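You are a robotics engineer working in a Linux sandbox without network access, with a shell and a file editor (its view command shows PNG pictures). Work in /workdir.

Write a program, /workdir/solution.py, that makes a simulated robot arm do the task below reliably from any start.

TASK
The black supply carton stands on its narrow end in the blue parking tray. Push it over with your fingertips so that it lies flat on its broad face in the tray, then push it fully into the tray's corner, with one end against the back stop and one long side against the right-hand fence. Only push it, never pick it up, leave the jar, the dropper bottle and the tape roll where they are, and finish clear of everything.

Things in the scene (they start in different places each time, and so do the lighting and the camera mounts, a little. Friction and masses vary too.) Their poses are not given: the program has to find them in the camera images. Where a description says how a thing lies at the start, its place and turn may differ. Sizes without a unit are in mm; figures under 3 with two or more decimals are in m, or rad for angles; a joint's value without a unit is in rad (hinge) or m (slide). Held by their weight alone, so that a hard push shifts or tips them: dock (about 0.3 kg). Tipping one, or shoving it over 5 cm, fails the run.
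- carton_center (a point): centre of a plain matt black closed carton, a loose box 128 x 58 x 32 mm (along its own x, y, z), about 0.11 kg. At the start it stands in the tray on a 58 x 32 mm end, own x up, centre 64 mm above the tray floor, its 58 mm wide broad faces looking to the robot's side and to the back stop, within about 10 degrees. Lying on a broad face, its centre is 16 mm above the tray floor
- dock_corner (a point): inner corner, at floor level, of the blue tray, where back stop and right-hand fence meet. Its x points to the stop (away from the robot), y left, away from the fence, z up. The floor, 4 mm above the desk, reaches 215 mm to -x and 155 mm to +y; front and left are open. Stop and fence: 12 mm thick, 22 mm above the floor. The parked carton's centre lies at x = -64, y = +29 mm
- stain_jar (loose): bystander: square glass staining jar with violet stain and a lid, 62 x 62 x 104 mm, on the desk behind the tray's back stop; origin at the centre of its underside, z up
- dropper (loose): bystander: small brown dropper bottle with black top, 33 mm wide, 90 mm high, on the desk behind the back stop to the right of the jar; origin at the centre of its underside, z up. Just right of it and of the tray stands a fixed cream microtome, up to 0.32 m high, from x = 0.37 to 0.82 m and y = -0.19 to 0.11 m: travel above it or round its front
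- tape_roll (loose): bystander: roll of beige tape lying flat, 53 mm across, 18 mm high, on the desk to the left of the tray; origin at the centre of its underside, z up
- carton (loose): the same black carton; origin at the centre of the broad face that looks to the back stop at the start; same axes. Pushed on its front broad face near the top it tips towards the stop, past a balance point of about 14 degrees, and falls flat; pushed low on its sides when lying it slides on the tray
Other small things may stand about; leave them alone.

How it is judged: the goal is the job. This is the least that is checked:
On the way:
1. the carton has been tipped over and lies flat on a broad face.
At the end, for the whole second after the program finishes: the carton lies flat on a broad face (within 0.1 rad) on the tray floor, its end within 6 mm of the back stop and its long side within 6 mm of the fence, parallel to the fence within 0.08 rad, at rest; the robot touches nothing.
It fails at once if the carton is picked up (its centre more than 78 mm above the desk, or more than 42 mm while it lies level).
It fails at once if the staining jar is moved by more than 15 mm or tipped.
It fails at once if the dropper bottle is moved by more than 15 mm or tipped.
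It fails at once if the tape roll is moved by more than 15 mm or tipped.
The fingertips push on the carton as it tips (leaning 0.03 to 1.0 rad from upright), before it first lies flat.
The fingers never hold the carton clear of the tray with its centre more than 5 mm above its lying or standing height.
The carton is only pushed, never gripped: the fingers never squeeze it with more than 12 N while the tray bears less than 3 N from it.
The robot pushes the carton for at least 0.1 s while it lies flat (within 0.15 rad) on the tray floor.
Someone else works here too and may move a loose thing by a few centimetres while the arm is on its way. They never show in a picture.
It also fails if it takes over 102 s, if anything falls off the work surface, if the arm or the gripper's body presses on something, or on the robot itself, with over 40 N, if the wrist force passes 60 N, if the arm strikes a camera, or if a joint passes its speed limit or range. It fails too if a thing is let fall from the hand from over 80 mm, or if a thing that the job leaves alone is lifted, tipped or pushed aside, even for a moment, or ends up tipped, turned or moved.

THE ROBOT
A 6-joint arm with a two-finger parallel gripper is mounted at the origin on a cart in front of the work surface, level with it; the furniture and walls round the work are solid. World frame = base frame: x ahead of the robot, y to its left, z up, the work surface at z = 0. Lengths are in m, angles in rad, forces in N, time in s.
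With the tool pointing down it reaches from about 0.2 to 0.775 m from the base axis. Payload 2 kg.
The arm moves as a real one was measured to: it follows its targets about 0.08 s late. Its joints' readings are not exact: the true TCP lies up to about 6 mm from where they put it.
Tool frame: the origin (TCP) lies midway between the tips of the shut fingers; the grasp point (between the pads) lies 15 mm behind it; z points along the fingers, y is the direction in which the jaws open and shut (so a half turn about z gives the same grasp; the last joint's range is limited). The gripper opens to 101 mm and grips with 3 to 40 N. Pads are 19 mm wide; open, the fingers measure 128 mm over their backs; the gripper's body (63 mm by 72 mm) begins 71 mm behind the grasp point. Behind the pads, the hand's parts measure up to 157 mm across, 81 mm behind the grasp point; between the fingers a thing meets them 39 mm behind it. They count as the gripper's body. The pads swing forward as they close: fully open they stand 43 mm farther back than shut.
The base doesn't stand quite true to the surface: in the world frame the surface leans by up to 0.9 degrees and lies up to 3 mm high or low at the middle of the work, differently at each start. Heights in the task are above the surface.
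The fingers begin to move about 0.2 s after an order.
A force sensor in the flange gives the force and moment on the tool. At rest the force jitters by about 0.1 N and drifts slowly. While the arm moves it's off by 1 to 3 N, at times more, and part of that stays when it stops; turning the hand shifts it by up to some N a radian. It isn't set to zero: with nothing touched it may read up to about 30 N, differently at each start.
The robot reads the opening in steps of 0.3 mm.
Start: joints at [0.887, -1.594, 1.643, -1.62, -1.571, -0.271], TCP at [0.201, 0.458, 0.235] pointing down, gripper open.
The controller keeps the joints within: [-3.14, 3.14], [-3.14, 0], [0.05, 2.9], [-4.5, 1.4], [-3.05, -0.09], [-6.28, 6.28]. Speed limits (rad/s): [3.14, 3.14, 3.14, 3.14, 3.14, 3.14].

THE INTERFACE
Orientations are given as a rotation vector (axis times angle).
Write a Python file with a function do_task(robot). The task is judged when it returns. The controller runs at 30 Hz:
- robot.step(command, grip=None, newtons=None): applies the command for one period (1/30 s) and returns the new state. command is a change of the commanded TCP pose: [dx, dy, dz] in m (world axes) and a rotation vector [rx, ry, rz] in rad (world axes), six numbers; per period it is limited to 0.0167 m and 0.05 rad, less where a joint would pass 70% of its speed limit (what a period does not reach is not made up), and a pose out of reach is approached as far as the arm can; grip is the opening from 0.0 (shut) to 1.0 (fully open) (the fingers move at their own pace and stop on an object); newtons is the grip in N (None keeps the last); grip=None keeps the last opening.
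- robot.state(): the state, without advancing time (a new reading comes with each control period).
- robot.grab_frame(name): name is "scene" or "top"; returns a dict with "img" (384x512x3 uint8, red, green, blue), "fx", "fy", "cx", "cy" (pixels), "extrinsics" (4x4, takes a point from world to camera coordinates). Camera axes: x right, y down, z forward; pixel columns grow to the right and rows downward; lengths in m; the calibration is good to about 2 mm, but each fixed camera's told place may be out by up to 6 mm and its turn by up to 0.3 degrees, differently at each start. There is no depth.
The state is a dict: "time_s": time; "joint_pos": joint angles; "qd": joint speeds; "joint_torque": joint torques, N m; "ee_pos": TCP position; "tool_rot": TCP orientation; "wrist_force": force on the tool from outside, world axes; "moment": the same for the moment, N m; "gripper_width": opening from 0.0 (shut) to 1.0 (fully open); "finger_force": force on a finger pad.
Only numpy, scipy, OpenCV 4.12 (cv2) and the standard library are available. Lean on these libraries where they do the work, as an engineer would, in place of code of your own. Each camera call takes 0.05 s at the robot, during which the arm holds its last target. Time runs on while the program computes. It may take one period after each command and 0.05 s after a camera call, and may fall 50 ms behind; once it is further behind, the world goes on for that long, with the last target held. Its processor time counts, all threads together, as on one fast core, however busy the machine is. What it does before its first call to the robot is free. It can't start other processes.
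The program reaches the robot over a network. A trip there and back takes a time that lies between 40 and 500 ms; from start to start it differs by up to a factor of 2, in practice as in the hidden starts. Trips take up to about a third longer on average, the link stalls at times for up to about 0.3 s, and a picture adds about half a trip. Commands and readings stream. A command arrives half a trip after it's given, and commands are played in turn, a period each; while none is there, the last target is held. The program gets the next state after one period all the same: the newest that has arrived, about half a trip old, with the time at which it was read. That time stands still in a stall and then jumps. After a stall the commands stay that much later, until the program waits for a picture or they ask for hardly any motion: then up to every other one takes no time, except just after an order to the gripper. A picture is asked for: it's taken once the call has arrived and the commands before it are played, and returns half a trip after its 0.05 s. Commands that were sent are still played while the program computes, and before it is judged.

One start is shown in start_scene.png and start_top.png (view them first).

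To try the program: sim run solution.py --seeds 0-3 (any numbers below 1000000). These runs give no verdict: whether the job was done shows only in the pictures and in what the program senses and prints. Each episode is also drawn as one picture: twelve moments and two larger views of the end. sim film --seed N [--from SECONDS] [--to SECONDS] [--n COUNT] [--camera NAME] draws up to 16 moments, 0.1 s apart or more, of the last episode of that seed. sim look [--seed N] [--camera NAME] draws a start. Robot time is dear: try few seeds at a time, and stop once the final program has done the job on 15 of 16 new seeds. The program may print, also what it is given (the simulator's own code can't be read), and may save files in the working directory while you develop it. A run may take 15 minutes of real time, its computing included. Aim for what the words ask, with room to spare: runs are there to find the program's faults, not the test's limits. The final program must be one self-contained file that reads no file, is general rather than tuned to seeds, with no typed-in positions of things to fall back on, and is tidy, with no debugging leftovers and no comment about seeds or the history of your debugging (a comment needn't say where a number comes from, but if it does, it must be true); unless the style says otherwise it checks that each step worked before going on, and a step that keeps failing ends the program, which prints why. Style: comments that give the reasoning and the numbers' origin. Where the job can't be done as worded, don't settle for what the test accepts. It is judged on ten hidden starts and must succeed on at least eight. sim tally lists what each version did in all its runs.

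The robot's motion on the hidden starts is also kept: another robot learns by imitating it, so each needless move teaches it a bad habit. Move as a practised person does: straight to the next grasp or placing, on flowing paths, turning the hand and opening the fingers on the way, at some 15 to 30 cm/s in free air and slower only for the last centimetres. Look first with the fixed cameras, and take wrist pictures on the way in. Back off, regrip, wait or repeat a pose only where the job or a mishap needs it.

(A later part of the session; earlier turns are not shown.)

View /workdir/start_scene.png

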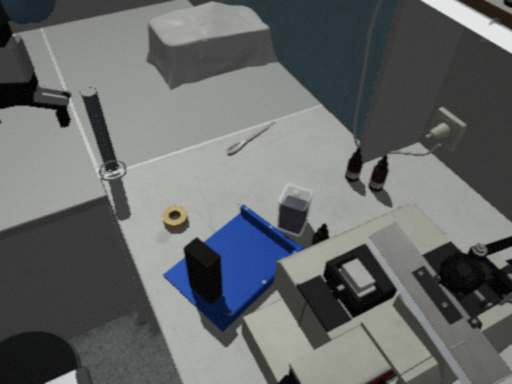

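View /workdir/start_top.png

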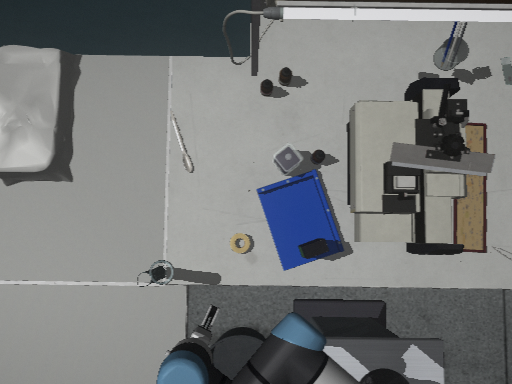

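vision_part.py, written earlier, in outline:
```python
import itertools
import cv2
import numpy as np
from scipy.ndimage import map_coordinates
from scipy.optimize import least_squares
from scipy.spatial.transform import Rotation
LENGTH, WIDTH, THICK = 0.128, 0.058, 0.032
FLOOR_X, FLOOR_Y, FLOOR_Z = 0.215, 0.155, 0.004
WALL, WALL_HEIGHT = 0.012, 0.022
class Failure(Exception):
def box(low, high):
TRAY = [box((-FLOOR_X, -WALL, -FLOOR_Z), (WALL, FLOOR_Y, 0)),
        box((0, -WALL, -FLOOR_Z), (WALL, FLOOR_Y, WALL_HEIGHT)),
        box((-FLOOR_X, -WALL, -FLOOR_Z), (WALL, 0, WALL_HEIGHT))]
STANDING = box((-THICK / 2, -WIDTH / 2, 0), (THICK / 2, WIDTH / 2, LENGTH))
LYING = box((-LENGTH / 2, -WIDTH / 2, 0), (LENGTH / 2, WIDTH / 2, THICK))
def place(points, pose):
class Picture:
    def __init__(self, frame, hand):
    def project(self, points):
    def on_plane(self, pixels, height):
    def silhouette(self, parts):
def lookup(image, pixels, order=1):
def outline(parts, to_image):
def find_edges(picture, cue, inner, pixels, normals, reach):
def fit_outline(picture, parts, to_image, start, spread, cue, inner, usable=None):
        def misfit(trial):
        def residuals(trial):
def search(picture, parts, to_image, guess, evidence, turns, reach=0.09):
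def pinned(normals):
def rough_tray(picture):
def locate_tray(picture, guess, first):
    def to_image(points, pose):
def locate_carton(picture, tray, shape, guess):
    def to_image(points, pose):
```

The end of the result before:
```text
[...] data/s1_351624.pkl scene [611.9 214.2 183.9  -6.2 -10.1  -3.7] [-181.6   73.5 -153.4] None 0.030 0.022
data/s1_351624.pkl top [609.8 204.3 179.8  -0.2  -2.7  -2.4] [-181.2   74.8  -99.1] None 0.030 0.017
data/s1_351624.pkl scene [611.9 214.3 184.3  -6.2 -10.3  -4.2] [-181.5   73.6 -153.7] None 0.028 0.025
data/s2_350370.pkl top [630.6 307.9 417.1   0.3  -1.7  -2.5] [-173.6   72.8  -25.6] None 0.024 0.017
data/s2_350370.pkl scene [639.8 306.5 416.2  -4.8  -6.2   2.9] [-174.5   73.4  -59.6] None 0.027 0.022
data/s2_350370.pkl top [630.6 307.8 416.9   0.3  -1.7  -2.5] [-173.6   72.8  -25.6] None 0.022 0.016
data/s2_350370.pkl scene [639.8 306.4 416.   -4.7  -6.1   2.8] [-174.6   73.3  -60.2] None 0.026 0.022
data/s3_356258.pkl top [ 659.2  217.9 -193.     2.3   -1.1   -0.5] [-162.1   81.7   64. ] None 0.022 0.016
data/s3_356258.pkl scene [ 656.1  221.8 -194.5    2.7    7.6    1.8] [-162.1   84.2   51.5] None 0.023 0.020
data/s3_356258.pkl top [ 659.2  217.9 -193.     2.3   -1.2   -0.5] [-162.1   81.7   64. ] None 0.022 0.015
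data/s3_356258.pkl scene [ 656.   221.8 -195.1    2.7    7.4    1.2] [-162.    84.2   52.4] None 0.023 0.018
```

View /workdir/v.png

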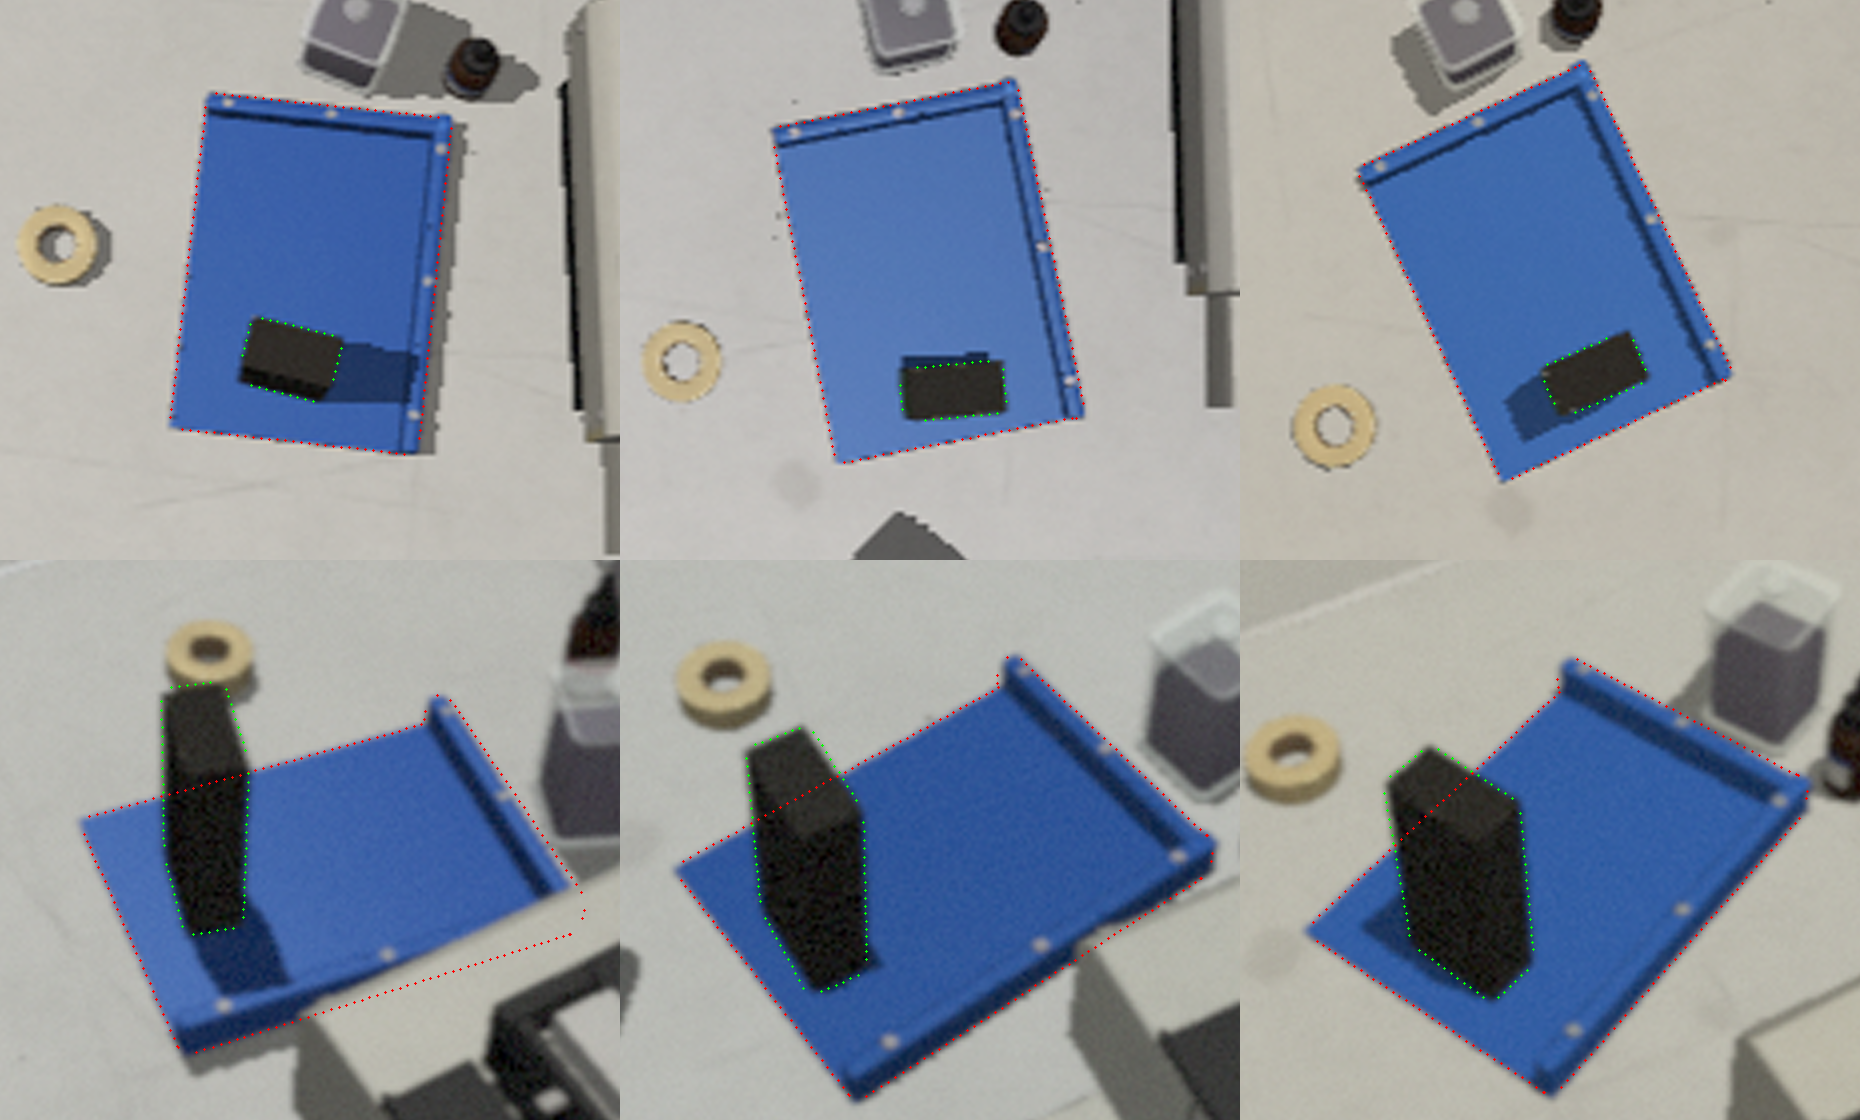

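```bash
cd /workdir; cat > tb.py <<'E'
import pickle,glob,time
from vision_part import *
np.set_printoptions(precision=2,suppress=True,linewidth=200)
for gam in (1,2.2):
  print('gamma',gam)
  for f in sorted(glob.glob('data/s*.pkl')):
    d=pickle.load(open(f,'rb')); g=None
    for n in ('top','scene'):
        p=Picture(d[n],[])
        r,gg,b=cv2.split((255*(d[n]['img']/255.)**gam).astype(np.float32))
        k=1 if gam==1 else 4
        p.blueness=k*(b-(r+gg)/2); p.lightness=k*b+p.blueness
        if g is None: g=rough_tray(p)
        tr=locate_tray(p,g,True); c=locate_carton(p,tr,STANDING,np.array([-.15,.075,0]))
        out=[]
        for parts,fn,cue,inn in ((TRAY,lambda q:p.project(place(q,tr)),-p.blueness,p.blue),([STANDING],lambda q:p.project(place(place(q,c),tr)),p.lightness,p.black)):
            P,N=outline(parts,fn); e=find_edges(p,cue,inn,fn(P),N,1.5)
            key=np.round(np.degrees(np.arctan2(N[:,1],N[:,0]))/10)
            out.append('%.2f '%np.nanmedian(e)+' '.join('%d:%.2f'%(k*10,np.nanmedian(e[key==k])) for k in np.unique(key) if np.isfinite(e[key==k]).sum()>3))
        print(n,tr[3]*1000,c*1000,out)
E
python3 tb.py
```

```text
gamma 1
top 0.5507335510002999 [-167.62   80.03 -136.58] ['-0.09 -170:-0.09 -80:-0.09 10:-0.09 100:-0.09', '0.06 -170:0.11 -80:0.04 10:0.03 100:0.06']
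scene 0.4373869289446681 [-167.9    82.6  -161.06] ['-0.04 -110:0.02 -30:-1.17 70:0.00 160:-0.08', '-0.03 -20:-0.46 0:-0.02 80:0.04 170:-0.32 180:0.01']
top -0.16728118993726918 [-181.13   74.85  -97.97] ['-0.15 -100:-0.04 -10:-0.20 80:-0.04 170:-0.17', '0.04 -100:0.15 -10:0.01 80:0.04 170:0.01']
scene -6.174822537398329 [-181.57   73.53 -153.43] ['-0.14 -120:-0.21 -50:-0.21 10:-0.12 60:-0.10 140:-0.10', '-0.17 -110:0.06 -30:-0.69 0:0.06 70:0.27 150:-0.87 170:-0.01']
top 0.3165753952324596 [-173.65   72.77  -25.62] ['-0.10 -110:-0.03 -30:-0.15 60:-0.05 160:-0.16', '0.03 -110:-0.06 -20:0.23 70:-0.24 160:0.38']
scene -4.757671503862308 [-174.47   73.37  -59.62] ['-0.08 -130:-0.07 -60:-0.38 10:-0.06 40:-0.01 120:-0.15', '-0.11 -130:-0.22 -60:0.03 -10:-0.12 50:-0.31 130:0.25 170:-0.13']
top 2.3424653966577202 [-162.14   81.74   64.03] ['-0.03 -170:-0.03 -80:-0.03 10:-0.03 100:-0.03', '0.05 -170:-0.03 -80:0.08 10:0.01 100:0.09']
scene 2.669095137562969 [-162.12   84.23   51.49] ['0.01 -100:0.12 -30:-0.17 10:0.81 70:0.03 160:-0.07', '0.00 -110:0.23 -30:-0.09 0:0.00 70:0.17 150:-0.07 170:0.00']
gamma 2.2
top 0.40118767767829705 [-167.54   79.25 -147.96] ['-0.11 -170:-0.14 -80:-0.06 10:-0.17 100:-0.06', '0.24 -170:0.38 -80:0.18 10:0.24 100:0.28']
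Traceback (most recent call last):
  File "/workdir/tb.py", line 17, in <module>
    P,N=outline(parts,fn); e=find_edges(p,cue,inn,fn(P),N,1.5)
        ~~~~~~~^^^^^^^^^^
  File "/workdir/vision_part.py", line 82, in outline
    corners = [to_image(part).astype(np.float32) for part in parts]
               ~~~~~~~~^^^^^^
  File "/workdir/tb.py", line 16, in <lambda>
    for parts,fn,cue,inn in ((TRAY,lambda q:p.project(place(q,tr)),-p.blueness,p.blue),([STANDING],lambda q:p.project(place(place(q,c),tr)),p.lightness,p.black)):
                                                                                                                            ~~~~~^^^^^
  File "/workdir/vision_part.py", line 35, in place
    x, y, yaw, z, roll, pitch = np.pad(pose, (0, 6 - len(pose)))
                                                     ~~~^^^^^^
TypeError: object of type 'NoneType' has no len()
```

```bash
cd /workdir; cat > motion_part.py <<'E'


class Scene:
    """Where tray and carton are, kept up to date from the two fixed cameras.

    Each camera's mount is off by millimetres, so each has its own tray pose and
    measures the carton against that: the error drops out of the gaps.
    """

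    def __init__(self, robot, arm):
        self.robot, self.arm = robot, arm
        self.views, centres = {}, []
        middle = np.array([[-FLOOR_X / 2, FLOOR_Y / 2, 0]])
        pictures = {camera: self.picture(camera) for camera in ("top", "scene")}
        guess = rough_tray(pictures["top"])
        for camera, picture in pictures.items():
            view = locate_tray(picture, guess, first=True)
            if view is not None:
                self.views[camera] = view
                centres.append(picture.on_plane(picture.project(place(middle, view)), FLOOR_Z)[0])
        if not self.views:
            raise Failure("the tray's outline was not found")
        yaw = np.mean([view[2] for view in self.views.values()])
        x, y, _ = np.mean(centres, axis=0) - place(middle, [0, 0, yaw])[0]
        self.tray = np.array([x, y, yaw, FLOOR_Z])
        self.shape = self.carton = None
        if not any(self.update(camera, pictures[camera]) for camera in self.views):
            self.look("top")

    def picture(self, camera):
        return Picture(self.robot.grab_frame(camera), self.arm.envelope())

    def update(self, camera, picture):
        """Measure tray and carton in one picture; False if either can't be made out."""
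        view = locate_tray(picture, self.views[camera], first=False)
        if view is None:
            return False
        # A standing outline can fit inside a lying carton's, so lying is tried first.
        for shape in (LYING, STANDING):
            guess = np.array([-FLOOR_X / 2, FLOOR_Y / 2, 0])
            carton = locate_carton(picture, view, shape, guess)
            if carton is not None:
                shift = (view - self.views[camera])[:3]
                for pose in (self.tray, *self.views.values()):
                    pose[:3] += shift
                self.shape, self.carton = shape, carton
                return True
        return False

    def look(self, best):
        """Look with the camera that the arm hides least; the other is the fallback."""
        for camera in 3 * sorted(self.views, key=lambda name: name != best):
            if self.update(camera, self.picture(camera)):
                return
        raise Failure("the carton is not seen standing or lying flat in the tray")

    def gap(self, axis):
        """The lying carton's widest gap to the stop (axis 0) or the fence (axis 1)."""
        corners = place(LYING, self.carton)
        return (-corners[LYING[:, 0] > 0, 0] if axis == 0 else corners[LYING[:, 1] < 0, 1]).max()


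# ---------------------------------------------------------------------- motion

RATE = 30
TRAVEL, DESCENT, PUSH, SEAT = 0.25, 0.15, 0.07, 0.035  # m/s
TURN = 1.3  # rad/s; the controller allows 1.5
BLEND = np.hanning(13)[1:-1] / 6  # sums to 1; rounds starts, stops and corners over 0.4 s
FORCE_LIMIT = 15.0  # N; pushing takes about 1 N and the sensor wanders by 3 N

MAX_OPENING, PAD_WIDTH, FINGER_THICK = 0.101, 0.019, 0.0135


def pad_retreat(opening):
    """How far the tips stand behind the TCP: they swing on an arc, 43 mm when fully open."""
    radius = ((MAX_OPENING / 2) ** 2 + 0.043 ** 2) / (2 * 0.043)
    return radius - np.sqrt(radius ** 2 - (opening / 2) ** 2)


class Arm:
    """Streams smooth paths through waypoints."""

    def __init__(self, robot):
        self.robot = robot

    def pose(self):
        state = self.robot.state()
        return np.array(state["ee_pos"]), Rotation.from_rotvec(state["tool_rot"])

    def envelope(self):
        """Boxes round fingers, gripper and wrist, with 8 mm to spare for pose errors."""
        position, turn = self.pose()
        opening = self.robot.state()["gripper_width"] * MAX_OPENING
        parts = [(PAD_WIDTH / 2, opening / 2 + FINGER_THICK, -0.05, -pad_retreat(opening)),
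                 (0.02, opening / 2 + 0.04, -0.1, -0.045),
                 (0.04, 0.06, -0.38, -0.085)]
        return [position + turn.apply(box(np.array([-x, -y, back]) - 0.008,
                                          np.array([x, y, front]) + 0.008))
                for x, y, back, front in parts]

    def move(self, waypoints, opening=None, open_from=0):
        """Run through (position, orientation, speed) waypoints without stopping.

        The fingers are told to go to `opening` once `open_from` waypoints are passed.
        """
        start, start_turn = self.pose()
        previous, legs = np.r_[start, 0, 0, 0], []
        for position, turn, speed in waypoints:
            target = np.r_[position, (turn * start_turn.inv()).as_rotvec()]
            change = target - previous
            seconds = max(np.linalg.norm(change[:3]) / speed, np.linalg.norm(change[3:]) / TURN)
            periods = max(1, int(np.ceil(seconds * RATE)))
            legs.append(np.tile(change / periods, (periods, 1)))
            previous = target
        steps = np.array([np.convolve(column, BLEND) for column in np.vstack(legs).T]).T
        turns = Rotation.from_rotvec(np.cumsum(np.vstack([np.zeros(3), steps[:, 3:]]), axis=0))
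        steps[:, 3:] = (turns[1:] * turns[:-1].inv()).as_rotvec()

        order = sum(len(leg) for leg in legs[:open_from])
        resting = np.array(self.robot.state()["wrist_force"])
        for period, step in enumerate(steps):
            grip = opening / MAX_OPENING if opening is not None and period == order else None
            state = self.robot.step(step, grip=grip)
            if np.linalg.norm(state["wrist_force"] - resting) > FORCE_LIMIT:
                raise Failure("the hand ran into something")


# ------------------------------------------------------------------------ task

LEAN = 0.35  # rad; the hand trails its fingertips, so only they touch and a camera sees past
PUSH_HEIGHT = 0.015  # fingertips at half the lying carton's height
HOP_HEIGHT = 0.05  # clears the lying carton by more than the 9 mm that heights may be off
STANDOFF = 0.02  # room between fingertips and carton where a push begins
RESERVE = 0.010  # a push pauses this far short, as cameras and arm disagree by millimetres
OVERTRAVEL = 0.001  # makes sure of contact, yet hardly moves the loose tray
SEATED = 0.0025  # a gap below this counts as closed; the cameras are good to about 1 mm


def hand(scene, tips, heading, opening, across=True):
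    """World pose of the TCP for fingertips at `tips` (tray frame) pushing along `heading`.

    With `across` the fingers stand side by side, else one behind the other.
    """
    yaw = scene.tray[2] + heading
    spin = 0 if across else np.pi / 2
    turn = Rotation.from_euler("ZYZX", [0, 0, 0, 0][:0] or [0, 0, 0]) if False else None
    turn = Rotation.from_euler("ZYZ", [yaw, -LEAN, spin]) * Rotation.from_euler("x", np.pi)
    return place(np.array(tips, float), scene.tray) + turn.apply([0, 0, pad_retreat(opening)]), turn


def tip_over(scene, arm):
    """Push the standing carton's front face near the top until it falls towards the stop."""
    opening = 0.016  # two contacts, well within the 58 mm face
    height = LENGTH - 0.022

    def before_face(distance, z=height):
        tips = place(np.array([-THICK / 2 - PAD_WIDTH / 2 - distance, 0, z]), scene.carton)
        return hand(scene, tips, scene.carton[2], opening)

    for _ in range(3):
        if scene.shape is LYING:
            return
        arm.move([(*before_face(0.09, height + 0.03), TRAVEL), (*before_face(0.045), TRAVEL)], opening)
        scene.look("top")  # it may have been moved while the arm was on its way
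        if scene.shape is LYING:
            return
        # The balance point of 14 degrees is 27 mm in; the rest covers position errors.
        arm.move([(*before_face(STANDOFF), DESCENT), (*before_face(-0.048), PUSH)])
        scene.look("top")
    if scene.shape is not LYING:
        raise Failure("the carton did not fall over")


def seat(scene, arm, axis, camera):
    """Close the gap that is left, measuring it before each push."""
    for _ in range(4):
        scene.look(camera)
        if scene.gap(axis) < SEATED:
            return
        # The carton moves no farther than the fingers, so this cannot overshoot.
        rest = np.array([-LENGTH / 2, WIDTH / 2])[axis] - scene.carton[axis]
        step = np.eye(3)[axis] * (rest + (OVERTRAVEL, -OVERTRAVEL)[axis])
        position, turn = arm.pose()
        arm.move([(position + place(step, [0, 0, scene.tray[2]]), turn, SEAT)])
    raise Failure("the carton does not reach the " + ("back stop", "fence")[axis])


def lift_off(arm, heading):
    """Waypoint up and back from the carton."""
    position, turn = arm.pose()
    return position + (-0.015 * np.cos(heading), -0.015 * np.sin(heading), HOP_HEIGHT - PUSH_HEIGHT), turn, DESCENT


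def push_to_fence(scene, arm, lead):
    opening = 0.055
    x = scene.carton[0]
    side = place(LYING, scene.carton)[:, 1].max() + PAD_WIDTH / 2

    def at(y, z=PUSH_HEIGHT):
        return hand(scene, (x, y, z), -np.pi / 2, opening)

    stop = min(WIDTH + PAD_WIDTH / 2 + RESERVE, side + RESERVE)
    arm.move(lead + [(*at(side + STANDOFF + 0.005, HOP_HEIGHT), TRAVEL), (*at(side + STANDOFF), DESCENT),
                     (*at(stop), PUSH)], opening, len(lead))
    seat(scene, arm, 1, "scene")


def push_to_stop(scene, arm, lead):
    y = scene.carton[1] + 0.011
    end = place(LYING, scene.carton)[:, 0].min() - FINGER_THICK

    def at(x, z=PUSH_HEIGHT):
        return hand(scene, (x, y, z), 0, 0, across=False)

    stop = -LENGTH - FINGER_THICK - RESERVE
    arm.move(lead + [(*at(end - STANDOFF - 0.005, HOP_HEIGHT), TRAVEL), (*at(end - STANDOFF), DESCENT),
                     (*at(stop), PUSH)], 0, len(lead))
    seat(scene, arm, 0, "top")


def do_task(robot):
    arm = Arm(robot)
    try:
        scene = Scene(robot, arm)
        tip_over(scene, arm)
        push_to_fence(scene, arm, [])
        push_to_stop(scene, arm, [lift_off(arm, scene.tray[2] - np.pi / 2)])
        position, turn = arm.pose()
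        arm.move([(position + place(np.array([-0.06, 0, 0.09]), [0, 0, scene.tray[2]]), turn, TRAVEL)])
        scene.look("top")
        print("gaps", scene.gap(0), scene.gap(1))
    except Failure as reason:
        print("Stopped:", reason)
E
sed -i '/if False else None/d' motion_part.py
cat > dbg_tail.py <<'E'


# ---- debug wrapper
import pickle, time
BOTH = __BOTH__
_task = do_task
class _R:
    def __init__(s, r): s.r=r; s.log=[]; s.frames=[]; s.looks=[]; s.cmd=np.array(r.state()['ee_pos'])
    def state(s): return s.r.state()
    def step(s, c, grip=None, newtons=None):
        st=s.r.step(c,grip=grip,newtons=newtons); s.cmd=s.cmd+c[:3]; s.log.append((st,s.cmd,np.array(c),grip)); return st
    def grab_frame(s, n):
        f=s.r.grab_frame(n); s.frames.append((n,f,s.r.state(),True))
        if BOTH and len(s.frames)>2:
            m='top' if n=='scene' else 'scene'; s.frames.append((m,s.r.grab_frame(m),s.r.state(),False))
        return f
def do_task(robot):
    np.set_printoptions(precision=1,suppress=True,linewidth=200)
    r=_R(robot); up=Scene.update
    def update(self,cam,pic):
        t=time.process_time(); ok=up(self,cam,pic); st=robot.state()
        tcp=place(st['ee_pos']-self.tray[[0,1,3]],[0,0,-self.tray[2]])
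        print('%5.2f %-5s'%(st['time_s'],cam), 'FAIL' if not ok else ('L' if self.shape is LYING else 'S')+' c'+str(self.carton*1000)+' tray'+str(self.tray[:3]*1000)+(' gaps %.1f %.1f'%(self.gap(0)*1e3,self.gap(1)*1e3) if self.shape is LYING else ''),'tcp',tcp*1000,'err',(st['ee_pos']-r.cmd)*1000,'F',st['wrist_force'],'w%.2f'%st['gripper_width'],'cpu%.2f'%(time.process_time()-t))
        return ok
    Scene.update=update
    try: _task(r)
    finally:
        Scene.update=up
        k=int(abs(r.frames[0][1]['extrinsics'][0,3])*1e6); print('id',k)
        pickle.dump(dict(log=r.log,frames=r.frames),open('/workdir/data/r%d.pkl'%k,'wb'))
E
cat vision_part.py motion_part.py > solution.py
cat > mk.sh <<'E'
cat solution.py dbg_tail.py | sed "s/__BOTH__/$1/" > dbg.py
E
sh mk.sh True; sim run dbg.py --seeds 0 --film
```

```text
seed 0: ran (21.82 s, 0.24 s of it while the program computed)
  peaks (forces smoothed over 0.04 s; joint_speed as a share of its limit): {'wrist_N': 1.75, 'joint_speed': 0.47}
  printed:
     0.74 top   S c[-162.1   81.7   60. ] tray[ 657.4  219.7 -194.1] tcp [-494.2  145.7  231. ] err [0. 0. 0.] F [  3.4   6.4 -10.8] w1.00 cpu0.05
     3.22 top   S c[-162.    81.7   62.2] tray[ 657.3  219.7 -194.3] tcp [-232.2   77.5  105.4] err [0. 0. 0.] F [ 8.   0.9 -8.5] w0.16 cpu0.05
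     5.62 top   L c[-80.   87.9  58.5] tray[ 657.4  219.6 -196. ] gaps 17.8 62.7 tcp [-139.6   83.   105.4] err [-0.  0.  0.] F [ 7.8  1.1 -8.5] w0.16 cpu0.04
     9.45 scene FAIL tcp [-79.9  74.8   7.5] err [0.  0.1 0.1] F [ 2.5 -5.1 -8.6] w0.54 cpu0.07
    10.28 top   L c[-83.7  38.9  -9.1] tray[ 657.7  220.  -193.4] gaps 20.0 10.5 tcp [-80.   74.5   7.5] err [0. 0. 0.] F [ 2.5 -5.3 -8.4] w0.54 cpu0.04
    11.83 scene FAIL tcp [-80.   63.7   7.5] err [-0.   0.1  0. ] F [ 2.1 -4.7 -8.9] w0.54 cpu0.07
    12.73 top   L c[-83.8  27.7 -18.5] tray[ 657.5  219.1 -196.3] gaps 20.3 -0.1 tcp [-80.2  64.4   7.5] err [-0.   0.2  0. ] F [ 2.  -4.6 -8.9] w0.54 cpu0.05
    17.32 top   L c[-72.4  28.6   2.2] tray[ 657.3  218.8 -197.8] gaps 8.4 -0.3 tcp [-151.4   38.7   15. ] err [-0.  0.  0.] F [  1.9   6.4 -11.3] w-0.00 cpu0.04
    18.73 top   L c[-62.9  28.5  -1.7] tray[ 658.6  218.8 -194.7] gaps -1.1 -0.4 tcp [-143.3   38.8   14.9] err [-0.1  0.  -0.1] F [  1.2   6.6 -10.9] w-0.00 cpu0.05
    20.36 top   L c[-63.4  28.5  -2.4] tray[ 658.7  218.9 -194.6] gaps -0.5 -0.4 tcp [-203.3   38.8  105. ] err [-0. -0. -0.] F [  2.4   6.8 -11.3] w-0.00 cpu0.04
    gaps -0.00052380919966942 -0.0003879337973842663
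    id 356258
seed 0 drawn, picture: /workdir/pics/film_5_0.png
1 run
```

View /workdir/pics/film_5_0.png

```bash
cd /workdir; cat > replay.py <<'E'
import pickle,sys,glob
import solution as S, tv, cv2, numpy as np
from solution import *
np.set_printoptions(precision=1,suppress=True,linewidth=200)
def replay(f,out=None):
    d=pickle.load(open(f,'rb')); views={}; tiles=[]
    class R:
        def state(s): return s.st
    r=R(); arm=Arm(r)
    for i,(n,fr,st,used) in enumerate(d['frames']):
        r.st=st; p=Picture(fr,arm.envelope())
        if i==0: g=rough_tray(p)
        tr=locate_tray(p,views.get(n,g),n not in views)
        if n not in views: views[n]=tr
        c=None; sh=None
        if tr is not None:
          for sh in (LYING,STANDING):
            c=locate_carton(p,tr,sh,np.array([-.1075,.0775,0]))
            if c is not None: break
        print('%2d %5.1f %-5s'%(i,st['time_s'],n),'tray',None if tr is None else tr[:3]*1000,'L' if sh is LYING else 'S',None if c is None else c*1000)
        t=tv.draw(fr,p,views[n] if tr is None else tr,sh,c); tiles.append(cv2.resize(t,(465,420)))
    if out:
        tiles=tiles[2:]
        while len(tiles)%4: tiles.append(tiles[0]*0)
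        cv2.imwrite(out,np.vstack([np.hstack(tiles[i:i+4]) for i in range(0,len(tiles),4)])[...,::-1])
if __name__=='__main__':
    for k in sys.argv[1:]: print(k); replay('data/r%s.pkl'%k,'v.png')
E
python3 replay.py 356258
```

View /workdir/v.png

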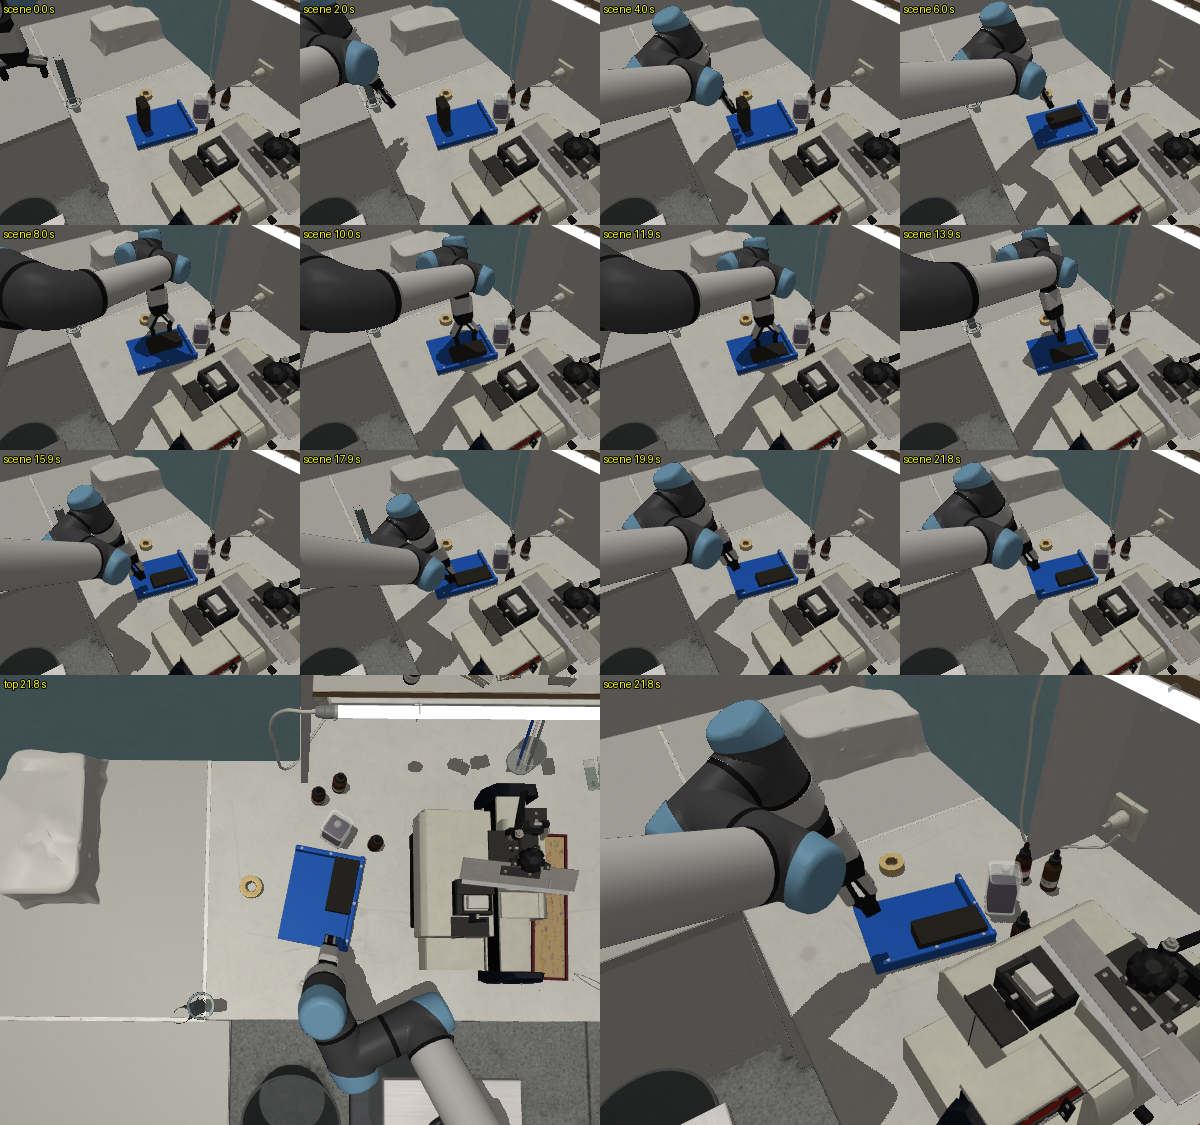

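```text
356258
 0   0.3 top   tray [ 659.2  218.  -192.9] S [-162.1   81.7   60. ]
 1   0.7 scene tray [ 656.   221.7 -195.2] S [-162.1   84.1   51.6]
 2   2.8 top   tray [ 659.1  217.9 -193.2] S [-162.    81.7   62.2]
 3   3.2 scene tray [ 656.   221.7 -194.9] S [-162.1   84.2   51.5]
 4   5.2 top   tray [ 659.2  217.8 -194.9] L [-80.   87.9  58.5]
 5   5.6 scene tray [ 656.   221.8 -195.7] L [-80.6  88.1  49.8]
 6   9.0 scene tray [ 656.3  221.7 -195.6] S None
 7   9.4 top   tray [ 659.6  218.2 -192.1] L [-83.8  38.9 -10.6]
 8   9.9 top   tray [ 659.5  218.2 -192.2] L [-83.7  38.9  -9.2]
 9  10.3 scene tray [ 656.2  221.7 -195.9] S None
10  11.4 scene tray [ 656.2  221.4 -196.7] S None
11  11.8 top   tray [ 659.3  217.4 -194.9] L [-83.8  27.8 -16.6]
12  12.3 top   tray [ 659.3  217.3 -195.2] L [-83.8  27.7 -18.4]
13  12.7 scene tray [ 656.   220.9 -198.8] S None
14  16.9 top   tray [ 659.1  217.1 -196.6] L [-72.4  28.6   2.1]
15  17.3 scene tray [ 655.7  221.  -198.4] L [-68.   28.2  -0.7]
16  18.4 top   tray [ 660.5  217.1 -193.5] L [-62.9  28.5  -1.7]
17  18.7 scene tray [ 657.3  221.  -195.8] L [-62.9  28.2   3.2]
18  19.9 top   tray [ 660.5  217.2 -193.4] L [-63.4  28.5  -2.4]
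19  20.4 scene tray [ 657.4  221.  -195.2] L [-63.1  28.2   0.5]
```

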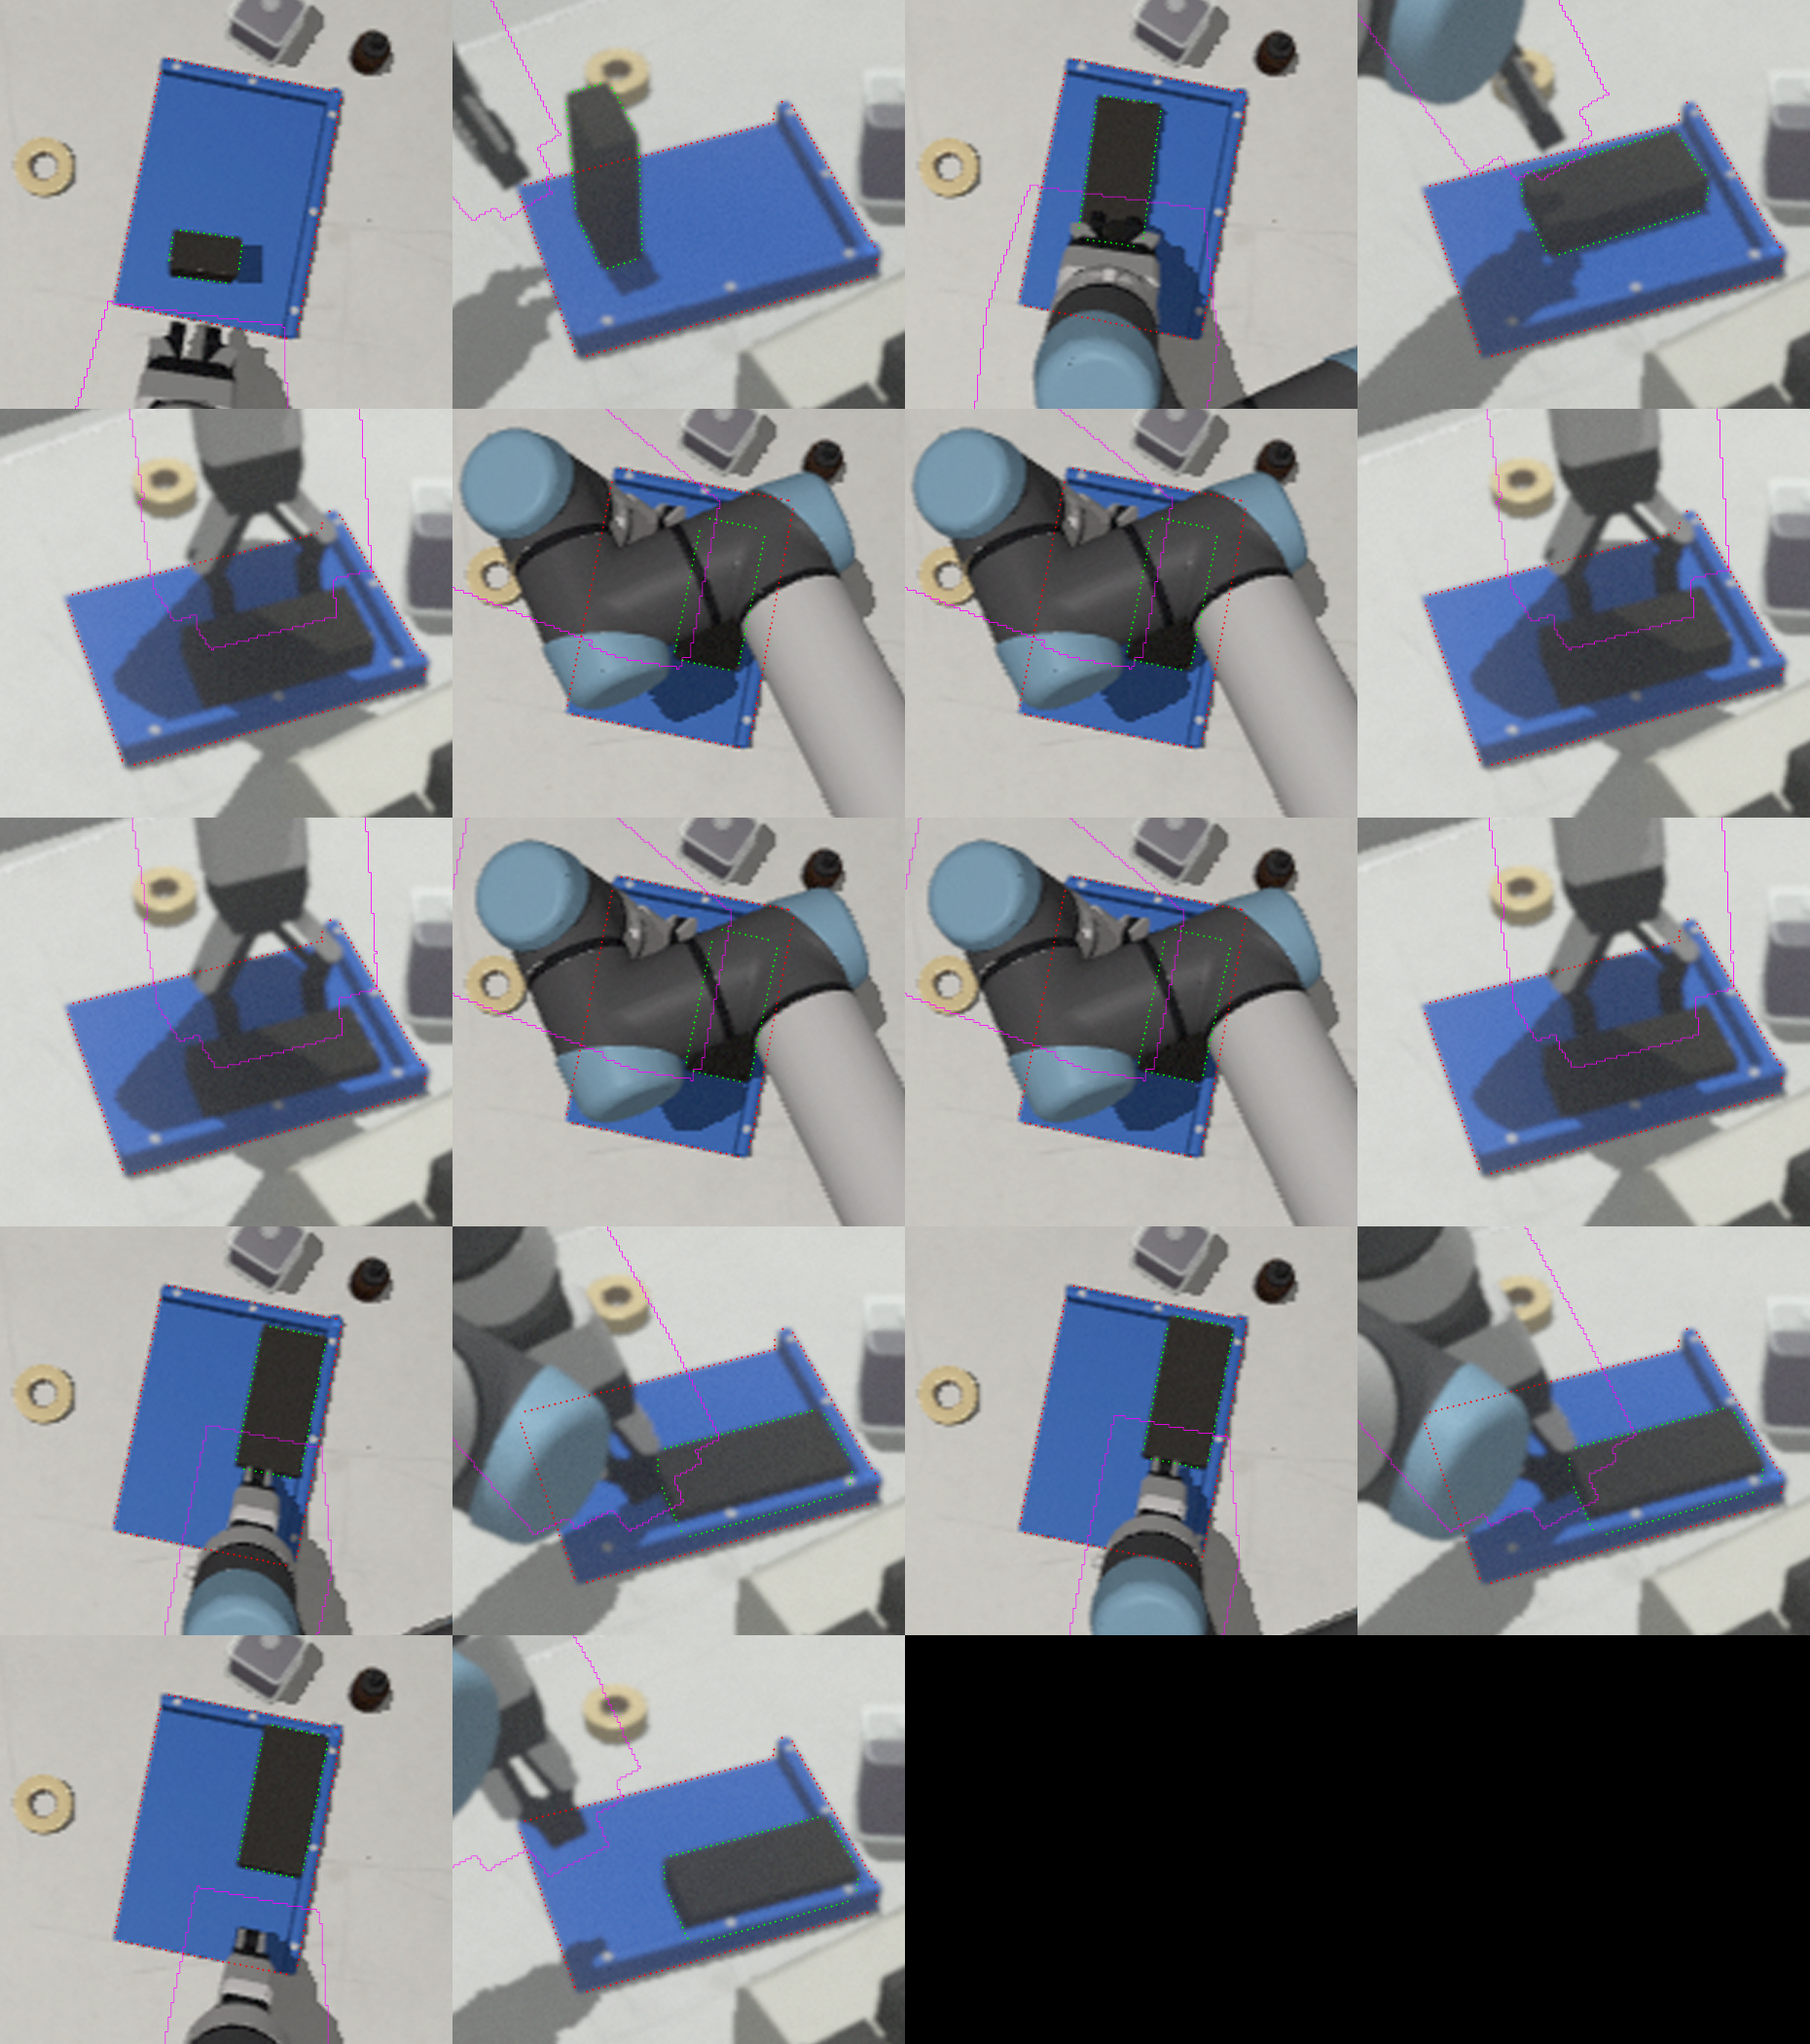

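```bash
cd /workdir; cat > tp.py <<'E'
import pickle
from solution import *
np.set_printoptions(precision=0,suppress=True,linewidth=250)
d=pickle.load(open('data/r356258.pkl','rb'))
p1=Picture(d['frames'][1][1],[]); tr0=locate_tray(p1,rough_tray(Picture(d['frames'][0][1],[])),True)
ims=[]
for i,c in ((15,(-.0724,.0286,0)),(10,(-.0838,.0285,0)),(6,(-.0838,.0389,0))):
    p=Picture(d['frames'][i][1],[]); tr=locate_tray(p,tr0,False)
    f=lambda q:p.project(place(place(q,np.array(c)),tr))
    P,N=outline([LYING],f); key=np.round(np.degrees(np.arctan2(N[:,1],N[:,0])))
    for k in np.unique(key):
        r=f(P)[key==k][:,None]+np.arange(-4,4.1,.5)[:,None]*N[key==k][:,None]
        print(i,k,(key==k).sum(),np.median(lookup(p.blueness,r),0),np.median(lookup(p.lightness,r),0))
    u,v=f(np.zeros((1,3)))[0].astype(int)
    ims.append(np.vstack([cv2.resize(x[v-45:v+25,u-50:u+50],None,fx=6,fy=6,interpolation=0) for x in (np.clip(d['frames'][i][1]['img']*2.,0,255).astype(np.uint8),np.dstack([p.black,p.black*0,p.blue]).astype(np.uint8)*255)]))
cv2.imwrite('v.png',np.hstack(ims)[...,::-1])
E
python3 tp.py
```

View /workdir/v.png

```text
15 -105.0 27 [  2.   2.   2.   2.   3.   8.  19.  37.  59.  79.  94. 100. 103. 104. 104. 104. 104.] [ 45.  45.  45.  46.  49.  59.  83. 121. 170. 216. 249. 262. 268. 270. 270. 270. 270.]
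15 -30.0 9 [  1.   0.   0.   0.   0.  -0.   1.   3.   7.  13.  26.  41.  58.  73.  85.  94. 100.] [ 44.  43.  44.  43.  42.  43.  44.  47.  56.  68.  94. 127. 164. 200. 230. 249. 263.]
15 9.0 3 [12. 20. 30. 39. 47. 48. 45. 38. 28. 23. 23. 33. 44. 47. 54. 64. 80.] [ 59.  75.  99. 120. 138. 147. 148. 150. 152. 158. 166. 175. 185. 180. 187. 212. 234.]
15 75.0 28 [ 99. 102. 101.  98.  91.  81.  69.  56.  48.  43.  41.  41.  41.  41.  40.  40.  39.] [259. 266. 265. 257. 239. 215. 186. 156. 136. 126. 121. 119. 120. 120. 119. 119. 119.]
15 157.0 9 [ 3.  5.  6.  6.  9. 15. 23. 32. 37. 42. 44. 45. 44. 43. 44. 43. 43.] [ 40.  40.  40.  42.  49.  60.  79.  97. 108. 118. 121. 125. 124. 122. 124. 124. 122.]
15 179.0 3 [2. 3. 4. 5. 5. 5. 5. 5. 6. 6. 6. 6. 7. 7. 7. 6. 6.] [43. 43. 43. 41. 39. 38. 38. 38. 37. 35. 36. 39. 39. 38. 38. 38. 37.]
10 -105.0 27 [ 2.  2.  2.  1.  1.  3.  6. 12. 21. 30. 38. 41. 43. 43. 43. 43. 42.] [ 37.  38.  38.  39.  39.  42.  47.  60.  78.  96. 109. 118. 122. 123. 123. 123. 122.]
10 -29.0 9 [-0. -1. -1. -1. -1.  2.  5. 15. 33. 53. 72. 88. 91. 90. 81. 67. 56.] [ 39.  39.  40.  40.  40.  46.  57.  80. 118. 162. 201. 237. 241. 238. 212. 182. 155.]
10 8.0 3 [15. 21. 28. 38. 50. 60. 71. 78. 85. 91. 97. 99. 98. 98. 96. 87. 77.] [ 62.  76.  91. 115. 142. 168. 193. 211. 226. 241. 253. 258. 257. 258. 257. 248. 236.]
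10 75.0 28 [42. 43. 44. 44. 44. 45. 44. 44. 43. 43. 42. 42. 42. 42. 42. 41. 40.] [119. 123. 124. 125. 126. 126. 125. 124. 123. 122. 122. 121. 121. 121. 121. 120. 120.]
10 157.0 9 [ 4.  4.  4.  4.  5.  8. 12. 19. 27. 34. 39. 41. 43. 43. 43. 43. 43.] [ 41.  42.  42.  41.  44.  49.  59.  73.  89. 105. 116. 122. 125. 127. 126. 125. 125.]
10 178.0 3 [ 4.  5.  4.  4.  5.  7. 12. 18. 25. 32. 36. 40. 42. 43. 43. 43. 43.] [ 41.  41.  41.  40.  43.  48.  58.  70.  85. 102. 113. 120. 124. 125. 126. 124. 126.]
6 -105.0 27 [ 1.  1.  1.  1.  1.  3.  4. 10. 18. 27. 35. 40. 41. 42. 42. 43. 42.] [ 38.  39.  39.  38.  39.  40.  43.  54.  71.  90. 107. 117. 121. 122. 123. 123. 122.]
6 -29.0 9 [-1. -1. -1. -1. -1.  1.  5. 16. 32. 52. 72. 87. 90. 89. 80. 67. 55.] [ 40.  40.  39.  40.  41.  44.  52.  75. 110. 153. 197. 230. 238. 235. 211. 181. 152.]
6 7.0 3 [  1.   1.   1.   2.   2.   3.   9.  21.  39.  58.  76.  90.  98. 103. 104. 104. 104.] [ 36.  35.  35.  35.  36.  38.  49.  77. 117. 159. 206. 236. 257. 268. 272. 272. 271.]
6 75.0 27 [ 2.  3.  4.  8. 14. 22. 32. 38. 42. 43. 44. 44. 44. 45. 44. 43. 43.] [ 34.  36.  38.  45.  58.  77.  97. 111. 118. 122. 124. 125. 126. 126. 125. 123. 122.]
6 157.0 9 [ 4.  4.  4.  5.  5.  8. 12. 19. 27. 34. 39. 41. 42. 43. 43. 43. 43.] [ 39.  39.  40.  41.  43.  49.  60.  73.  91. 105. 117. 123. 125. 125. 125. 126. 125.]
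6 178.0 3 [ 4.  4.  4.  4.  4.  6. 10. 17. 25. 32. 38. 41. 42. 42. 42. 42. 43.] [ 41.  41.  39.  40.  41.  46.  53.  67.  85. 102. 117. 121. 124. 126. 126. 127. 127.]
```

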